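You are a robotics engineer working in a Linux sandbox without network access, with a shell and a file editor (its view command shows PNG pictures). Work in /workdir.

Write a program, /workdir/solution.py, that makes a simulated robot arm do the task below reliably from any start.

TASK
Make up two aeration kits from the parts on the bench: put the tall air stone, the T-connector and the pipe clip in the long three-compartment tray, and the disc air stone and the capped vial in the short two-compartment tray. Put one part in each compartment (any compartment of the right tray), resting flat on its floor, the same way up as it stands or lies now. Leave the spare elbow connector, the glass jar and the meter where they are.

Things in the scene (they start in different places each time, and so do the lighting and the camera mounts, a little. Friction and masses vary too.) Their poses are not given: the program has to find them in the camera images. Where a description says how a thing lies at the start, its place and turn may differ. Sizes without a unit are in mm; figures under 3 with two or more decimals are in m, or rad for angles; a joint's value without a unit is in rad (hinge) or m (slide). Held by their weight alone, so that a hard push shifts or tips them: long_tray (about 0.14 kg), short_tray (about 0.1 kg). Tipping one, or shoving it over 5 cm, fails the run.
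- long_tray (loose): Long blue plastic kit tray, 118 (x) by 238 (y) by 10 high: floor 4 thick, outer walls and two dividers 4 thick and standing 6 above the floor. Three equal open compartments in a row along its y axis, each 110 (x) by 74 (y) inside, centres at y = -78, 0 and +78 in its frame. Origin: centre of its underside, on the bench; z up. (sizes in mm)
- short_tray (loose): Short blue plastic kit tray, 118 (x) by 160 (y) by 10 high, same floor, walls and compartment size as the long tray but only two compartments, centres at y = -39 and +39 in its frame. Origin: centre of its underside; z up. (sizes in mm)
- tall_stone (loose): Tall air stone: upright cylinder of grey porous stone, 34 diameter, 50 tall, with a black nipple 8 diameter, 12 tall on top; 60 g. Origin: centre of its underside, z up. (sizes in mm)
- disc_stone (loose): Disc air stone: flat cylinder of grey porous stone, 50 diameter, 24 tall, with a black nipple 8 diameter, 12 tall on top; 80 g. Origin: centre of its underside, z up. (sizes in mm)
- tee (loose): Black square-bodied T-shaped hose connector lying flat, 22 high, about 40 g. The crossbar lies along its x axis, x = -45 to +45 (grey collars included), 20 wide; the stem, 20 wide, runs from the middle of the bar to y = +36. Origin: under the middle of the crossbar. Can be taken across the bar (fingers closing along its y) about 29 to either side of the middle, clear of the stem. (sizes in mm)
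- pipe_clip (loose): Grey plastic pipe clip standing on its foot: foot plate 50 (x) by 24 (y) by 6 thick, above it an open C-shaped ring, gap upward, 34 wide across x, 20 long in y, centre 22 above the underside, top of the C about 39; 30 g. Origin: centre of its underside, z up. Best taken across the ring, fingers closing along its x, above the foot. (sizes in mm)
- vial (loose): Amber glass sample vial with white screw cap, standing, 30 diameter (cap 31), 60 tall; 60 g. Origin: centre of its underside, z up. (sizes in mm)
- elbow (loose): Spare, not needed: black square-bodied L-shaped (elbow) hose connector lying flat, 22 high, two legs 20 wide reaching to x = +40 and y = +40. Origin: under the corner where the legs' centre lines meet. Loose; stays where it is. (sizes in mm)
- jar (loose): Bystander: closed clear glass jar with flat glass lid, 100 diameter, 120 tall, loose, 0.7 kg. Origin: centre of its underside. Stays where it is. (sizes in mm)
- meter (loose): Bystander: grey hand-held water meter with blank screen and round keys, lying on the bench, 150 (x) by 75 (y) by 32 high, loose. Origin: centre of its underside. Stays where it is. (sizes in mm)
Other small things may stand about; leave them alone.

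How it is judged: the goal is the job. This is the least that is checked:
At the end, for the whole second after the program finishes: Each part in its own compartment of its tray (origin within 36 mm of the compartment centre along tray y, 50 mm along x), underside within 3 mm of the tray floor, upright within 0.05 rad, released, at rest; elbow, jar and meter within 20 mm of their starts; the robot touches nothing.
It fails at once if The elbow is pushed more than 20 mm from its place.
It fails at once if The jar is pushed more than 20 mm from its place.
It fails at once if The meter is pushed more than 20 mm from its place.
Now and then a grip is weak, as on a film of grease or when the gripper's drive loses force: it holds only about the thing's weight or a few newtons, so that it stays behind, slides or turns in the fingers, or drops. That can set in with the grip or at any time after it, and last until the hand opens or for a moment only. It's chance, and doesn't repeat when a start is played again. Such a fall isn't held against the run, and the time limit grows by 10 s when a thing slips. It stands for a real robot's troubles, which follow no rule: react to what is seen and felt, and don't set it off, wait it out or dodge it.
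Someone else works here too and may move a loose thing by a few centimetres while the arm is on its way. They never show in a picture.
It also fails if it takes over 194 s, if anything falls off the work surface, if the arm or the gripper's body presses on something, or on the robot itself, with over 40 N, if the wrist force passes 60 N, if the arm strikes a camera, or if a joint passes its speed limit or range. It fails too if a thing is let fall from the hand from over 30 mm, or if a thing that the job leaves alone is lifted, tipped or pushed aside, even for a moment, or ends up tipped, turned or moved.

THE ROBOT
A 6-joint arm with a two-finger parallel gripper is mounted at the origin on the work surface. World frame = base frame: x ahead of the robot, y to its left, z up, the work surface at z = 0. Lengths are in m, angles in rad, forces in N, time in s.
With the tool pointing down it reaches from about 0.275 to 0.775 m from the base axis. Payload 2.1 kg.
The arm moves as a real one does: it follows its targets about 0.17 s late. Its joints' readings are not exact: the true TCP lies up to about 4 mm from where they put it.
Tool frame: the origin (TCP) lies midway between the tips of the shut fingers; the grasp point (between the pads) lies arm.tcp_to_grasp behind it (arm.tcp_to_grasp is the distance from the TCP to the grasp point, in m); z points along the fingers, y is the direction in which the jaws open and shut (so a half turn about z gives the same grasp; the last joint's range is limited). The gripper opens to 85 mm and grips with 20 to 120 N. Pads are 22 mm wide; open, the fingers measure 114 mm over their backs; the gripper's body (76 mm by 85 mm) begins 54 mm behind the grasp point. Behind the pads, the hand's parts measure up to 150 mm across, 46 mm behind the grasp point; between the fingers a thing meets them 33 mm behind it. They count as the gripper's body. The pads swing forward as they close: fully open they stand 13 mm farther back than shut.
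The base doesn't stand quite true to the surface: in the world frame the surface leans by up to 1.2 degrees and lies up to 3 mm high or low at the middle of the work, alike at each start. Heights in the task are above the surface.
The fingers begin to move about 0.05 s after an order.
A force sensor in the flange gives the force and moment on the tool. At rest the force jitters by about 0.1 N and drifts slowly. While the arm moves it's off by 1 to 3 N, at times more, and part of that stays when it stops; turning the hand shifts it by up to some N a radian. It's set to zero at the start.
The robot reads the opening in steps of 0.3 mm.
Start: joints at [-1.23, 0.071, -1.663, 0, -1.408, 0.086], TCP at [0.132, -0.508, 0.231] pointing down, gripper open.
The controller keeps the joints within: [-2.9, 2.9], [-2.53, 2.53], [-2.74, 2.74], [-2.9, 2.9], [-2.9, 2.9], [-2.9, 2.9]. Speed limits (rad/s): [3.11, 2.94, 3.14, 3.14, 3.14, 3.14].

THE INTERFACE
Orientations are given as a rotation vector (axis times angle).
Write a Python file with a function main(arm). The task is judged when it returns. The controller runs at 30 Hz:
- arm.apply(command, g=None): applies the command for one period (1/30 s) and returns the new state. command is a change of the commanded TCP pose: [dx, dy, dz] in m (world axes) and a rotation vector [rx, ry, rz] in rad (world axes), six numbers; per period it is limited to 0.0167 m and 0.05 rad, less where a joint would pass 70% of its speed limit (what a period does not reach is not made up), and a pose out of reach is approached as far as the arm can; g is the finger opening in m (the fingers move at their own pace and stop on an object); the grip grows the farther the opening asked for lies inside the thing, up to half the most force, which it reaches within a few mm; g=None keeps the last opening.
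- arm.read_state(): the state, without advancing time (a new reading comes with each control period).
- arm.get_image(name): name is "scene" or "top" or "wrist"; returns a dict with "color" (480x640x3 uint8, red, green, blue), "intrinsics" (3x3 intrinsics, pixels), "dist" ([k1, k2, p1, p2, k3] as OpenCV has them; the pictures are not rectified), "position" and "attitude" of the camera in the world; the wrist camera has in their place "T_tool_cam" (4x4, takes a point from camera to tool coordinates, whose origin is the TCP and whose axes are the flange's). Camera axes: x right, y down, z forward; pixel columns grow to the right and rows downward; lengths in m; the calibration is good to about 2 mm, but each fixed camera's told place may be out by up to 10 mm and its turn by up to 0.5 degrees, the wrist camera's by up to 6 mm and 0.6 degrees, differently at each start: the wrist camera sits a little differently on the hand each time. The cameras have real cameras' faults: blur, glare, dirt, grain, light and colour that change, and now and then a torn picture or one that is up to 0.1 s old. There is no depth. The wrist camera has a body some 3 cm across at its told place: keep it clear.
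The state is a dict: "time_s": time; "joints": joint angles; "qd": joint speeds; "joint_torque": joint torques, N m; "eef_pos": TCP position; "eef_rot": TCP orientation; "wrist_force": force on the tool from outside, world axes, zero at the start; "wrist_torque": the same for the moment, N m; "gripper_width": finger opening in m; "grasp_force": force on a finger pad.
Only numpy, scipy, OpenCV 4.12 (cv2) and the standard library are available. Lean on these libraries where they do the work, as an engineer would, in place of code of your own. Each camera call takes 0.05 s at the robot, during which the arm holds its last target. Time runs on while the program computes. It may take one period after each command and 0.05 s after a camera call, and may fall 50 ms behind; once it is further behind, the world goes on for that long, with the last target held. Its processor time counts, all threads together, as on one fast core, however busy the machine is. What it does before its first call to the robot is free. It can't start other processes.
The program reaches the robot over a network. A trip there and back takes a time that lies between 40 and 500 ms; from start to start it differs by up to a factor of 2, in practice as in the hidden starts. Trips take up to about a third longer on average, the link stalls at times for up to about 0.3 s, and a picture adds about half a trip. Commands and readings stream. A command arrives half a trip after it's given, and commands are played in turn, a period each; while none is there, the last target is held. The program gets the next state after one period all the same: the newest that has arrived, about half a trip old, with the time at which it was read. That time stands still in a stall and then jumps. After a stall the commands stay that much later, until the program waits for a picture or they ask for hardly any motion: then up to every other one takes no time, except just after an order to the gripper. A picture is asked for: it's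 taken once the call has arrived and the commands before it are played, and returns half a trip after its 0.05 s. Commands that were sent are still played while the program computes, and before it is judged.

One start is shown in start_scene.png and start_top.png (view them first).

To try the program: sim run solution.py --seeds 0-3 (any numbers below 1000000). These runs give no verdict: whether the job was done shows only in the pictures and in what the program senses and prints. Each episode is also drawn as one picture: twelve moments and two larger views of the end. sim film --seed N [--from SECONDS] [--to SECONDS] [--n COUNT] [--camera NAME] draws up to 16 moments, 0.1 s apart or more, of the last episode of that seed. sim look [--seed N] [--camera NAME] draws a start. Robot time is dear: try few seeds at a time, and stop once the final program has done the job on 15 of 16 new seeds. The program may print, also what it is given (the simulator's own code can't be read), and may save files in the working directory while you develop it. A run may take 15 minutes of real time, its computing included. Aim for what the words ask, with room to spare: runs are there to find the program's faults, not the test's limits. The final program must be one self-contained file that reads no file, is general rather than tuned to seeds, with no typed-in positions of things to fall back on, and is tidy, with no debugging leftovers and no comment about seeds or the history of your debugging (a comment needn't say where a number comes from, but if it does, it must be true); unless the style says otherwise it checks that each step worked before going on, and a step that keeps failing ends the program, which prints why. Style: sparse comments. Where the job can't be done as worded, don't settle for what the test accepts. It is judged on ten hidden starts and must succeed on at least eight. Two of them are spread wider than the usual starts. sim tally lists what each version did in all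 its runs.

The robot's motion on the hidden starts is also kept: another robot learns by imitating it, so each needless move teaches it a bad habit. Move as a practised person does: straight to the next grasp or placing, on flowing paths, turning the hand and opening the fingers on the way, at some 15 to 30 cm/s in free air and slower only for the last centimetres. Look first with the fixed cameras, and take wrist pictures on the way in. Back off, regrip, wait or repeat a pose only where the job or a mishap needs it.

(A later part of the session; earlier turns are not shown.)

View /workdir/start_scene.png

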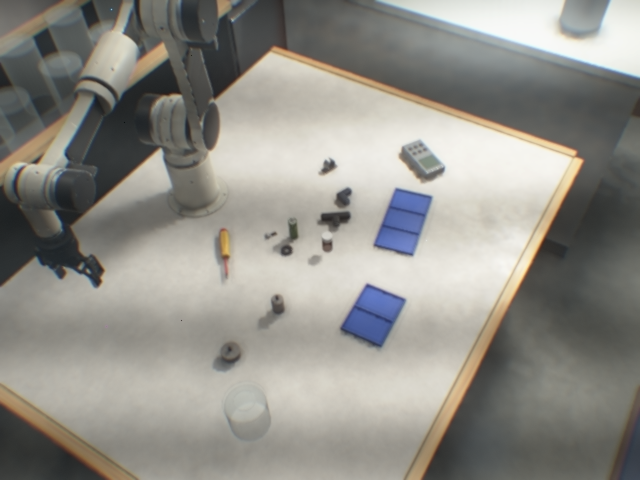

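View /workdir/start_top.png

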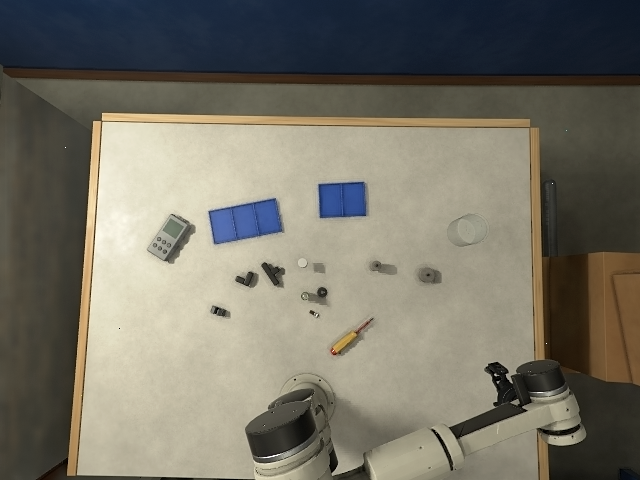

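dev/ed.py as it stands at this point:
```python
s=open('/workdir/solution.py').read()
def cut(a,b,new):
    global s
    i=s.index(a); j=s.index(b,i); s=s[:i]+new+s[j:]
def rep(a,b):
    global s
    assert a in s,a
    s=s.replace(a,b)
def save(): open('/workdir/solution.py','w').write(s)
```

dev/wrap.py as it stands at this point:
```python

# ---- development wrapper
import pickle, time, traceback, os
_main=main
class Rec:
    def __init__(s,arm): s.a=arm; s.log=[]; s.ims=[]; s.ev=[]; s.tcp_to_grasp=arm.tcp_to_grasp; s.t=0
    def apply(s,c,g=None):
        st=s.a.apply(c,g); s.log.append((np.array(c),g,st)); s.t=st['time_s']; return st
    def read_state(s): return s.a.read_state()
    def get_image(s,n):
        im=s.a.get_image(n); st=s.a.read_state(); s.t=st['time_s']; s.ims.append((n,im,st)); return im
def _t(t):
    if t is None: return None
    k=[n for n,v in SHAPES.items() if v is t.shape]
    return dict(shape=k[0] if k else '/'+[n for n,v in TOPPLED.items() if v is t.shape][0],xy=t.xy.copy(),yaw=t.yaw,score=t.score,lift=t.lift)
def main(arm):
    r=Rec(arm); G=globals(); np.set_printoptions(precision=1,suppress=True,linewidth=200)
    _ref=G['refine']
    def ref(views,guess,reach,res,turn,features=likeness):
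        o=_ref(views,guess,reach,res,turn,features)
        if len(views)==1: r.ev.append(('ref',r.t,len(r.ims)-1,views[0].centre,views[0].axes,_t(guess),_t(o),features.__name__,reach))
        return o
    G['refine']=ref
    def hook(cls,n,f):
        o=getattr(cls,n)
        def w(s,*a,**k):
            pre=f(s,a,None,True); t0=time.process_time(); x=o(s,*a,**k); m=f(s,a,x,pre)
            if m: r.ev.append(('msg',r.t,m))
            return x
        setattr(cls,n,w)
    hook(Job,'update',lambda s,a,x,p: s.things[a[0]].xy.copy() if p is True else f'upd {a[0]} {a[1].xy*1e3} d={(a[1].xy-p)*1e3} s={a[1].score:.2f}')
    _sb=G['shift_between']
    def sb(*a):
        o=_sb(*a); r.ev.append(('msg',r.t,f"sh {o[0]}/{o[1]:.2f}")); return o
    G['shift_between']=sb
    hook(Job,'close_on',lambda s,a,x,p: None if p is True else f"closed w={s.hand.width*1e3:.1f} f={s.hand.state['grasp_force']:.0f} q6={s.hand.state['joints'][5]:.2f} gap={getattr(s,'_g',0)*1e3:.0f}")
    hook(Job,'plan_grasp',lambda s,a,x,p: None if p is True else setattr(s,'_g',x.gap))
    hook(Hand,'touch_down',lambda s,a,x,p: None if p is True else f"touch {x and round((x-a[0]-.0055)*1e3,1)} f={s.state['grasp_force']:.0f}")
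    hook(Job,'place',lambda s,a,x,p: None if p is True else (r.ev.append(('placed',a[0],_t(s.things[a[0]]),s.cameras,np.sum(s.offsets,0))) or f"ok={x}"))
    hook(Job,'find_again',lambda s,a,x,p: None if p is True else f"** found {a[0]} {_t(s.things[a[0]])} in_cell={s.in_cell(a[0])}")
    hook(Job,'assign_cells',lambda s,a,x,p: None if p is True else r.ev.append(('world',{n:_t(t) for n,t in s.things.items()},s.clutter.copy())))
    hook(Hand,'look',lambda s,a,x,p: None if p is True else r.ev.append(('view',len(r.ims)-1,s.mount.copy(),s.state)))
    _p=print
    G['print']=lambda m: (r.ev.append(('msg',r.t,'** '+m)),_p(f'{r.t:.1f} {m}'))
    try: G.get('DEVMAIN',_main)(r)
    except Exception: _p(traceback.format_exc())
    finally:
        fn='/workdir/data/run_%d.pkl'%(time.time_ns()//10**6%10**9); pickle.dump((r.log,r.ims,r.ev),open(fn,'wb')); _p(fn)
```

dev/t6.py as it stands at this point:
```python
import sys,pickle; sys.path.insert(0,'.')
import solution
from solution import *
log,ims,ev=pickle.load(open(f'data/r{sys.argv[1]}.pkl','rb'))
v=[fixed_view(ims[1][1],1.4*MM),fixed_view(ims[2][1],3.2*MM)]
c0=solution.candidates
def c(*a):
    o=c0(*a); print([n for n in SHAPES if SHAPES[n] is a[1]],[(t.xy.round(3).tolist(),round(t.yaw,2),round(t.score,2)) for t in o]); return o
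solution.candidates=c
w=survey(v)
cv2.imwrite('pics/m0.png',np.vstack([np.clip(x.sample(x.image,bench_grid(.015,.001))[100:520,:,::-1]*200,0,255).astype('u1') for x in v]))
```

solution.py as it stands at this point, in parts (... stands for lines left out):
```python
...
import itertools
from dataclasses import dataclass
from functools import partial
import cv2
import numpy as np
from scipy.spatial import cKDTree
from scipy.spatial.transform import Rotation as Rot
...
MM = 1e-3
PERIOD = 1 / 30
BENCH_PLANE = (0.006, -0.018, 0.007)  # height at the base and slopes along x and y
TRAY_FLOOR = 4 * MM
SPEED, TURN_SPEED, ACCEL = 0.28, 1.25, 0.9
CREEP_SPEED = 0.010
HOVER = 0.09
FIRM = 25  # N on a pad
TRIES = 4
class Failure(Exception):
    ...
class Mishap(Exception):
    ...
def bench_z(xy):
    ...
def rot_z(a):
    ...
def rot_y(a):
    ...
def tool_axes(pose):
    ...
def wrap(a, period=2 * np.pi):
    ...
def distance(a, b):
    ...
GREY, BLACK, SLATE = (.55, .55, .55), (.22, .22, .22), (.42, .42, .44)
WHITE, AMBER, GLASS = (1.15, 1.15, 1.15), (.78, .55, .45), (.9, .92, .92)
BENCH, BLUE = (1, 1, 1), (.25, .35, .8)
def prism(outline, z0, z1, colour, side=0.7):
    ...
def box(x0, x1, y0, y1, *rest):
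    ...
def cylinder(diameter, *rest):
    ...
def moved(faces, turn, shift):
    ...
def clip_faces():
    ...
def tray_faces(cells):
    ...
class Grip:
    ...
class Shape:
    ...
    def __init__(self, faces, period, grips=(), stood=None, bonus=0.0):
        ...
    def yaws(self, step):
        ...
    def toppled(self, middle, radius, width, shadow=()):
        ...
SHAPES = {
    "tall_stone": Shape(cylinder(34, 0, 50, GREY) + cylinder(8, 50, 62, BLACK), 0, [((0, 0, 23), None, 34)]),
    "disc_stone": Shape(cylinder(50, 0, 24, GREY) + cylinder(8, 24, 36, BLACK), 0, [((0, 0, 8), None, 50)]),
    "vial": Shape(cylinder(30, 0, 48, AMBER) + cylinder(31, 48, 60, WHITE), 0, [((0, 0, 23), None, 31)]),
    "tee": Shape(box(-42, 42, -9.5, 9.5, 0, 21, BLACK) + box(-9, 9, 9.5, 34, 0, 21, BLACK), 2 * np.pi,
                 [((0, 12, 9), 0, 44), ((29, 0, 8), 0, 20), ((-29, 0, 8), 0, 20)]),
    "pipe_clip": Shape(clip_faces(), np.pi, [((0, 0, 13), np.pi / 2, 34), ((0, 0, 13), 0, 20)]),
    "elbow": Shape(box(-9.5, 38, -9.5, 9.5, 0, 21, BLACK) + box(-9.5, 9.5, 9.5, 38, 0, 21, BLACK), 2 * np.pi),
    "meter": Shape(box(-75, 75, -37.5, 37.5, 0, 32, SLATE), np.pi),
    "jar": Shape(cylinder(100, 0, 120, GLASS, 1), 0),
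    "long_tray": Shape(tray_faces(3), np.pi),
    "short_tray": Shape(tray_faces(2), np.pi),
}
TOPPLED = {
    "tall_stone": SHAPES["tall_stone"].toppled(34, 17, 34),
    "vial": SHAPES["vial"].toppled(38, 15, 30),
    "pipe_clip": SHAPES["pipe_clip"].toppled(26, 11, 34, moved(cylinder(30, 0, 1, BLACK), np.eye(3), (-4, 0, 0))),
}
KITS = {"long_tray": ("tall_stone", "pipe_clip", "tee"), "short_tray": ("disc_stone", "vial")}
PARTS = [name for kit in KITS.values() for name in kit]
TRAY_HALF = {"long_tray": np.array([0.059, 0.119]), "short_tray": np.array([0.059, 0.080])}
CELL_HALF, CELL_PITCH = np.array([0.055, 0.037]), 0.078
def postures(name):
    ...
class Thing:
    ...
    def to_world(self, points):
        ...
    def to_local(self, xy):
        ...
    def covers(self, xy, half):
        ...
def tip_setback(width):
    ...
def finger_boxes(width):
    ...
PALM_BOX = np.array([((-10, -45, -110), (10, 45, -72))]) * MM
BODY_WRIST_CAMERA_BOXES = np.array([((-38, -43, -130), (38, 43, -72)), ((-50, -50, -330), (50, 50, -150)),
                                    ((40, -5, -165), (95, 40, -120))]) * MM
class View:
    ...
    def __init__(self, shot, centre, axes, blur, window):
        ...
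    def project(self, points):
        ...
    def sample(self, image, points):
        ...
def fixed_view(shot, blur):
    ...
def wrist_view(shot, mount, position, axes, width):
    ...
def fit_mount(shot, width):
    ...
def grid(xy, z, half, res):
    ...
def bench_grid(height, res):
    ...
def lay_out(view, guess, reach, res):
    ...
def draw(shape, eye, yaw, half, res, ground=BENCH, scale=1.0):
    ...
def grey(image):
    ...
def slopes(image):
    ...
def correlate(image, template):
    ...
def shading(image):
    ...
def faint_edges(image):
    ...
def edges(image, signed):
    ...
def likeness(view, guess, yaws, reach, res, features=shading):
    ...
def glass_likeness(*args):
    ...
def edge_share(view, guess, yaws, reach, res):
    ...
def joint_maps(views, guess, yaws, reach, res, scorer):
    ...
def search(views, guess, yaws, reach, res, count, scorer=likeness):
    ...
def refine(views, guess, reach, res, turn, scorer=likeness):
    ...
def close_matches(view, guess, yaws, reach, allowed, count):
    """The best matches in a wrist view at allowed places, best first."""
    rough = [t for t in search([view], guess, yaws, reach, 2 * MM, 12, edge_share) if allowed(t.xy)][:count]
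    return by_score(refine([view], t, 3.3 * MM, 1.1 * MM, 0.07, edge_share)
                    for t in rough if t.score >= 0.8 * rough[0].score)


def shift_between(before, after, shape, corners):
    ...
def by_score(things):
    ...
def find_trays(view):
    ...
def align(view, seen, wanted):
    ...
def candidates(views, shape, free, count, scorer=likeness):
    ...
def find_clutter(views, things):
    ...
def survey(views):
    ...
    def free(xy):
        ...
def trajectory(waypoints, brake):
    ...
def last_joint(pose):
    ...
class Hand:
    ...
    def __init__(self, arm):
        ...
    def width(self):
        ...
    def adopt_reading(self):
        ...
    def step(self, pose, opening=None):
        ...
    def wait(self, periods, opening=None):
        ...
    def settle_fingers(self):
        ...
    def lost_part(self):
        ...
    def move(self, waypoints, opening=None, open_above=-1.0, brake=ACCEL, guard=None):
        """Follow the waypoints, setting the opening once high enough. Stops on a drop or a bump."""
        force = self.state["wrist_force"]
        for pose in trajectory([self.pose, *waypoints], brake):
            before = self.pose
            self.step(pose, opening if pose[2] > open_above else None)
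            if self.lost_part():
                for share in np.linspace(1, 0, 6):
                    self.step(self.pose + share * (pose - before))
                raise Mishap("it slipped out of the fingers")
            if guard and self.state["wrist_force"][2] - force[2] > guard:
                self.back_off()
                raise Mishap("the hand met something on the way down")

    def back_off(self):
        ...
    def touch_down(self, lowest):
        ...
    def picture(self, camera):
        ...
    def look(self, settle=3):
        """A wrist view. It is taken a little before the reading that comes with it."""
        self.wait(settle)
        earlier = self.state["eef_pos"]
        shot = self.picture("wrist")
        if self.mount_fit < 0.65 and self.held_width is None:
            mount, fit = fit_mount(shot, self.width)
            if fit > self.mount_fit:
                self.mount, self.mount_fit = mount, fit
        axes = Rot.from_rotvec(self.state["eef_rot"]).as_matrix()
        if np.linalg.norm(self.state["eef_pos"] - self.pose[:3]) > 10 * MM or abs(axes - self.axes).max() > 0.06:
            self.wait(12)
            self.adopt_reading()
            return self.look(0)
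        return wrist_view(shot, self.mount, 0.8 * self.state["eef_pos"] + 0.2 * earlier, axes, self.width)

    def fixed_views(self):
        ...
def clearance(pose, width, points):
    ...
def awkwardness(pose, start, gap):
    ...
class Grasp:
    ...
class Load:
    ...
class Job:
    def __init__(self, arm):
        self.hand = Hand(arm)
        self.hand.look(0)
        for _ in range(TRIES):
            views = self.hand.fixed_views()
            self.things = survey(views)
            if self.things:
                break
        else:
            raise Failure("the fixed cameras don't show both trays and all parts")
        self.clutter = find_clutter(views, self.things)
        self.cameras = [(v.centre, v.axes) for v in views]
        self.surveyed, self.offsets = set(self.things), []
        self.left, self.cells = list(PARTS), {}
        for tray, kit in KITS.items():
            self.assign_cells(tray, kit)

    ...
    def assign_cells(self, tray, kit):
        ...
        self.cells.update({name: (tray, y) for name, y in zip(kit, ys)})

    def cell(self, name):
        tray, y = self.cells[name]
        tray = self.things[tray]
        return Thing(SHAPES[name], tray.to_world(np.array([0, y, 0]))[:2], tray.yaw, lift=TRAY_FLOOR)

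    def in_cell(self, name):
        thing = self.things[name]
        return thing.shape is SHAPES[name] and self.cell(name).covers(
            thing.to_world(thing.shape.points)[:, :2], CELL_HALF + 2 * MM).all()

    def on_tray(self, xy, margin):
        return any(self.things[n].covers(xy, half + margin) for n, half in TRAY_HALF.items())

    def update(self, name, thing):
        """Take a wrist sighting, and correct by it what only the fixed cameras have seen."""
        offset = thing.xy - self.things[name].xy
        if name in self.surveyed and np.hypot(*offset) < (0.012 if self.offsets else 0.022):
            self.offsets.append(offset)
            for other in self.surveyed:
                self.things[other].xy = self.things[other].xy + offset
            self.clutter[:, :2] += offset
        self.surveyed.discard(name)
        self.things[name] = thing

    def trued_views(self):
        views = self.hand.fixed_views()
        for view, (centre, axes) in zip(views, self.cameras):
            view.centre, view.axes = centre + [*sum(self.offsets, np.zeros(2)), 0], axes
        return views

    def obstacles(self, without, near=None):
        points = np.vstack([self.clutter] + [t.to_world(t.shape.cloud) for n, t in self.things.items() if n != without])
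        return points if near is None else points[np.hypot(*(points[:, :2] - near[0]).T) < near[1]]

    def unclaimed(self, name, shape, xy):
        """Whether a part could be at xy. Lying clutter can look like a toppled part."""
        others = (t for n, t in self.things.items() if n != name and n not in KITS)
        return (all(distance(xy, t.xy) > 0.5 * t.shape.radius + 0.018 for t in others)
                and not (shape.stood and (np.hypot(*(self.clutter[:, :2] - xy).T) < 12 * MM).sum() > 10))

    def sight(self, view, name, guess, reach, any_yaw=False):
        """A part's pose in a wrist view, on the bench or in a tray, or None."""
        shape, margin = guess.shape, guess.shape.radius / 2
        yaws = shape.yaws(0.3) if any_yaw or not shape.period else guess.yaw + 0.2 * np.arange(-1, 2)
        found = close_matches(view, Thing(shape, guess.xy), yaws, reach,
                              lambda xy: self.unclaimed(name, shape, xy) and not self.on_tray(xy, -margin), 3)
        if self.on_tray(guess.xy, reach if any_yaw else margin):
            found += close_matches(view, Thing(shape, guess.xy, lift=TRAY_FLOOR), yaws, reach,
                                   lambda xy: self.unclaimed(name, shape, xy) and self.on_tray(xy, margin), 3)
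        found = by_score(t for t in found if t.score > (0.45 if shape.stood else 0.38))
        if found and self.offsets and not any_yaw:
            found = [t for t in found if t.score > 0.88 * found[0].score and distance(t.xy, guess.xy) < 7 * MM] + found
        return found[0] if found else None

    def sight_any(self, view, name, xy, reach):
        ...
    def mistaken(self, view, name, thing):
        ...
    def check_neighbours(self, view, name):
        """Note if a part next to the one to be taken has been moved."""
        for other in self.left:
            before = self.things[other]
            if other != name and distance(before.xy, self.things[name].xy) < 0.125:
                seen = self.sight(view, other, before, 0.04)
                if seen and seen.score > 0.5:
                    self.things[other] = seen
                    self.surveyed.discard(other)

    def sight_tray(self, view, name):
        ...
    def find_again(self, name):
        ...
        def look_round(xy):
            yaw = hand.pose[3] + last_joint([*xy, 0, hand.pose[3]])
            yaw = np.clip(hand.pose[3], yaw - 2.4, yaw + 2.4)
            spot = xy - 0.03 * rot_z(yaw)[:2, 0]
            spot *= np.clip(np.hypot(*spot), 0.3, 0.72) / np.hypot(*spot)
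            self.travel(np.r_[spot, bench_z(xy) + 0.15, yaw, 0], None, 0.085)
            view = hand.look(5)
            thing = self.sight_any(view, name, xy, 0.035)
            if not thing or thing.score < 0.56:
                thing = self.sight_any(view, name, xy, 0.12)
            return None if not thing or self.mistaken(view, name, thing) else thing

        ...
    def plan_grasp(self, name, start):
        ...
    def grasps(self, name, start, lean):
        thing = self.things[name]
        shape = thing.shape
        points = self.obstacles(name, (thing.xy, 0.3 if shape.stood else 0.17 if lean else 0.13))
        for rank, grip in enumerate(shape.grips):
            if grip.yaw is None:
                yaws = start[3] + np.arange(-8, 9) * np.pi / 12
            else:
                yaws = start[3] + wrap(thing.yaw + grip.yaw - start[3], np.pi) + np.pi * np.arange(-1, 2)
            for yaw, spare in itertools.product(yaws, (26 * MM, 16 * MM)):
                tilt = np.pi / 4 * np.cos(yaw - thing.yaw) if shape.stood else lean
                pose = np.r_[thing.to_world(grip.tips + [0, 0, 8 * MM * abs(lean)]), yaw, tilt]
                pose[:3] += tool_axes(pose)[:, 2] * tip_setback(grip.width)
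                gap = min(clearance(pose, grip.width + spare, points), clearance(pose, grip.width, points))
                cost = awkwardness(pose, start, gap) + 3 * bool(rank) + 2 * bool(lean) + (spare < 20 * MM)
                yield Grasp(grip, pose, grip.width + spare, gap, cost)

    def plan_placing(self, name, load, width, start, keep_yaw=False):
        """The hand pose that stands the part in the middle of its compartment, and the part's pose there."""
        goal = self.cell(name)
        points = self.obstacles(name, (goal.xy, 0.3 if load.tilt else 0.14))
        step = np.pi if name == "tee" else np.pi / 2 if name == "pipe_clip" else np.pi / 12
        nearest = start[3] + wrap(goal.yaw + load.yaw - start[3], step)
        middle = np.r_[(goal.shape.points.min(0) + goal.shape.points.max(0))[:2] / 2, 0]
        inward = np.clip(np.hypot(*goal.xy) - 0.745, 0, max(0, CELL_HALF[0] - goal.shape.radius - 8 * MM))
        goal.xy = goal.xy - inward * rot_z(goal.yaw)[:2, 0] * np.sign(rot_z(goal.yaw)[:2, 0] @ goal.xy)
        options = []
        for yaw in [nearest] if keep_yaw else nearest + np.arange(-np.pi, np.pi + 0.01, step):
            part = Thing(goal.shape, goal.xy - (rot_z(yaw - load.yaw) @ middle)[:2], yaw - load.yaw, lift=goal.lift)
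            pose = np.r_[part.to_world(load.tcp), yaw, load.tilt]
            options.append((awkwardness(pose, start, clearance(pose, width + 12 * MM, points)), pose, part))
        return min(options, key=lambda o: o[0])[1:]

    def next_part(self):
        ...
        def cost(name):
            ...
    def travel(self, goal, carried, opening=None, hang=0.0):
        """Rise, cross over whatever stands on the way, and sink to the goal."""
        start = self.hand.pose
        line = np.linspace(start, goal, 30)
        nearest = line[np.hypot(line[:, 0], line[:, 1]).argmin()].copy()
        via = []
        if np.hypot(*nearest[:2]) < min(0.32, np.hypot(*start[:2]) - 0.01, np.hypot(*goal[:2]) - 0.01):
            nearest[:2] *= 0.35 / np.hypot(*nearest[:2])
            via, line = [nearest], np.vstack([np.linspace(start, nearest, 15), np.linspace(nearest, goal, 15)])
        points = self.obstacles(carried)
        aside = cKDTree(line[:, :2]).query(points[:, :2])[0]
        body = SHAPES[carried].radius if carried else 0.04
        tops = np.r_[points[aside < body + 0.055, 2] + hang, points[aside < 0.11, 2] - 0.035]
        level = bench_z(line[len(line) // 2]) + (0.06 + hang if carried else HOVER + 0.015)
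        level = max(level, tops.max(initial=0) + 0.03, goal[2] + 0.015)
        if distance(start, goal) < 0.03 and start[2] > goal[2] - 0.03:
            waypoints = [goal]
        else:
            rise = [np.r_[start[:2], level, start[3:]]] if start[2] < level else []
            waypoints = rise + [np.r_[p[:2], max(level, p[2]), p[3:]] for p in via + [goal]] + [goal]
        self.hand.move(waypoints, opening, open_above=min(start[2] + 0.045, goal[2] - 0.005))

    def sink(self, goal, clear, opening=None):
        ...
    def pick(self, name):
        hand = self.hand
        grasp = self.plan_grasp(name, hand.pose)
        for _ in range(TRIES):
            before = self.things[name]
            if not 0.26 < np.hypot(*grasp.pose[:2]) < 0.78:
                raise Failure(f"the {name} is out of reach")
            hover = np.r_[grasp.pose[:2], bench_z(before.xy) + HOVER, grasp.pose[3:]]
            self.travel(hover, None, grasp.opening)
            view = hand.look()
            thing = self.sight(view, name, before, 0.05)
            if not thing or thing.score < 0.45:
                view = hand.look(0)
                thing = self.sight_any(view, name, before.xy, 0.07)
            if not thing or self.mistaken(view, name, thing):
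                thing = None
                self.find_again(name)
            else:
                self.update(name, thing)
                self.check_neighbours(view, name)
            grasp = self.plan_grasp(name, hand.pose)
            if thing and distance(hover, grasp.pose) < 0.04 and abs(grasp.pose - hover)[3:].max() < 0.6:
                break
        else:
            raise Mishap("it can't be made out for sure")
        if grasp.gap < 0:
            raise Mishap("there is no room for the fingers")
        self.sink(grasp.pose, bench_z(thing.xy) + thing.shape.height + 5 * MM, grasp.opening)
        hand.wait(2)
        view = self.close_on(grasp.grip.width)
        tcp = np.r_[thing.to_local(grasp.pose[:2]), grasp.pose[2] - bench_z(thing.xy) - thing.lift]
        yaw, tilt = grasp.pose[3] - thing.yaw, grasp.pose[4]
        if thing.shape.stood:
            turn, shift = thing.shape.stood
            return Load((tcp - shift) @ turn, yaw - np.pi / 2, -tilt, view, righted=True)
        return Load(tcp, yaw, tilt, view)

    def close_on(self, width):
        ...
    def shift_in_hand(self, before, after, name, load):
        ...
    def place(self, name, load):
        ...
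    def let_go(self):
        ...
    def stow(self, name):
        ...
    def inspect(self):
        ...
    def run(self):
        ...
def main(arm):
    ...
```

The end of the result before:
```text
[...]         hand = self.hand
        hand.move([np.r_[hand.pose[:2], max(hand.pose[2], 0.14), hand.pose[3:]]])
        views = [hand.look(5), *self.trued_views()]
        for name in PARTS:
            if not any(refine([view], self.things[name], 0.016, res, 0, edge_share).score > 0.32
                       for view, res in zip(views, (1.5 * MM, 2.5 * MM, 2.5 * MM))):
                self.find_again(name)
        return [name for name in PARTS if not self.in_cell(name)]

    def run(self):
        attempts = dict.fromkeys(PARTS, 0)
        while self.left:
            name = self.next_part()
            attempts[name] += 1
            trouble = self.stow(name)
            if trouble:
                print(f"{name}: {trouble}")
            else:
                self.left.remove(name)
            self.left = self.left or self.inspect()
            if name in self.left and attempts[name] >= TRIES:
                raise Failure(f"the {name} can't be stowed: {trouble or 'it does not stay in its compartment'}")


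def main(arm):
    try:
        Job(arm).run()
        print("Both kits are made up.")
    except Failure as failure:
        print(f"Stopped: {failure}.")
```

```bash
cd /workdir; python - <<'E'
import sys; sys.path.insert(0,'dev')
from ed import *
cut("    def in_cell","    def on_tray",'''    def in_cell(self, name):
        """Whether the part is upright and well clear of the walls: one leaning on a wall looks farther in than it is."""
        thing = self.things[name]
        points = self.cell(name).to_local(thing.to_world(thing.shape.points)[:, :2])
        middle, slack = (points.max(0) + points.min(0)) / 2, CELL_HALF - np.ptp(points, axis=0) / 2
        allowed = np.minimum(slack - 3 * MM, np.maximum(slack - 17 * MM, 7.5 * MM))
        return thing.shape is SHAPES[name] and (abs(middle) < allowed).all()

''')
rep("goal.shape.radius - 8 * MM))","goal.shape.radius - 21 * MM))")
cut("    def update(","    def obstacles",'''    def update(self, name, thing):
        """Take a wrist sighting, and correct by it what only the fixed cameras have seen.

        A sighting that disagrees with the others is of a thing that has been moved.
        """
        offset = self.correction + thing.xy - self.things[name].xy
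        if name in self.surveyed and np.hypot(*offset) < 0.025:
            self.offsets.append(offset)
            usual = min(self.offsets, key=lambda a: 0.1 * np.hypot(*a) + sum(distance(a, b) for b in self.offsets))
            change = (offset if distance(offset, usual) < 0.012 else usual) - self.correction
            for other in self.surveyed:
                self.things[other].xy = self.things[other].xy + change
            self.clutter[:, :2] += change
            self.correction = self.correction + change
        self.surveyed.discard(name)
        self.things[name] = thing

    def trued_views(self):
        views = self.hand.fixed_views()
        for view, (centre, axes) in zip(views, self.cameras):
            view.centre, view.axes = centre + [*self.correction, 0], axes
        return views

''')
rep("self.surveyed, self.offsets = set(self.things), []","self.surveyed, self.offsets, self.correction = set(self.things), [], np.zeros(2)")
rep('''        """Note if a part next to the one to be taken has been moved."""
        for other in self.left:''','''        """Take a closer look at the things next to the part, which may have been moved."""
        for other in self.left + ["elbow"]:''')
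rep("t.score > (0.45 if shape.stood else 0.38)","t.score > (0.5 if shape.stood and t.lift else 0.38)")
rep('''            return None if not thing or self.mistaken(view, name, thing) else thing
''','''            if not thing or self.mistaken(view, name, thing):
                return None
            for tray, half in TRAY_HALF.items():
                if self.things[tray].covers(thing.xy, half):
                    self.update(tray, self.sight_tray(view, tray) or self.things[tray])
            return thing
''')
rep("[0, 0, 8 * MM * abs(lean)]","[0, 0, 8 * MM * abs(lean) + thing.lift / 2]")
rep("if self.mount_fit < 0.65 and self.held_width is None:","if self.mount_fit < 0.65 and self.held_width is None and self.pose[2] > 0.07:")
rep("opening if pose[2] > open_above else None",'opening if self.state["eef_pos"][2] > open_above else None')
rep("open_above=min(start[2] + 0.045, goal[2] - 0.005)","open_above=bench_z(start) + 0.065")
rep('''    return by_score(refine([view], t, 3.3 * MM, 1.1 * MM, 0.07, edge_share)
                    for t in rough if t.score >= 0.8 * rough[0].score)''','''    rough = rough[:1] + [t for t in rough[1:] if t.score > 0.8 * rough[0].score]
    return by_score(refine([view], t, 3.3 * MM, 1.1 * MM, 0.07, edge_share) for t in rough)''')
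save()
s=open('dev/wrap.py').read().replace("np.sum(s.offsets,0)","s.correction").replace("{_t(s.things[a[0]])}","{_t(s.things[a[0]])['shape']} {s.things[a[0]].xy*1e3} s={s.things[a[0]].score:.2f}"); open('dev/wrap.py','w').write(s)
E
python - <<'E'
import pickle,cv2,numpy as np,glob
o=[]
def tear(im):
    g=cv2.GaussianBlur(im.mean(2).astype('f4'),(7,1),0); d=np.abs(np.diff(g,axis=0)).mean(1); m=np.array([np.median(d[max(0,i-6):i+7]) for i in range(len(d))]); r=(d/m)[5:-5]; return r.max(),r.argmax()+5
for f in glob.glob('data/s*.pkl'):
    for n,im in pickle.load(open(f,'rb'))['im']: o.append((*tear(im['color']),f,n,im['color']))
for f in glob.glob('data/r[0-9]*.pkl'):
    for n,im,_ in pickle.load(open(f,'rb'))[1]: o.append((*tear(im['color']),f,n,im['color']))
o.sort(key=lambda x:-x[0]); print(len(o),[(round(float(x[0]),1),int(x[1]),x[2][5:-4],x[3]) for x in o[:24]])
cv2.imwrite('pics/m0.png',np.vstack([np.hstack([(255*(x[4][...,::-1]/255)**.7).astype('u1') for x in o[j:j+3]]) for j in (0,3,6)]))
E
```

View /workdir/pics/m0.png

```text
618 [(26.0, 119, 's1', 'top'), (26.0, 119, 's1', 'top'), (20.7, 113, 's41', 'top'), (20.6, 123, 'r19', 'top'), (20.5, 123, 's19', 'top'), (20.3, 123, 's19', 'top'), (19.9, 113, 's41', 'top'), (17.8, 116, 's50', 'top'), (17.4, 116, 's50', 'top'), (17.1, 117, 's44', 'top'), (16.2, 117, 's44', 'top'), (15.9, 123, 'r21', 'top'), (15.9, 124, 's30', 'top'), (15.7, 116, 's54', 'top'), (15.6, 119, 's5', 'top'), (15.6, 119, 'r5', 'top'), (15.5, 119, 's5', 'top'), (15.3, 116, 's54', 'top'), (15.2, 124, 's30', 'top'), (15.2, 123, 's21', 'top'), (14.9, 123, 's21', 'top'), (13.8, 123, 's53', 'top'), (13.8, 123, 's53', 'top'), (12.6, 123, 's61', 'top')]
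```

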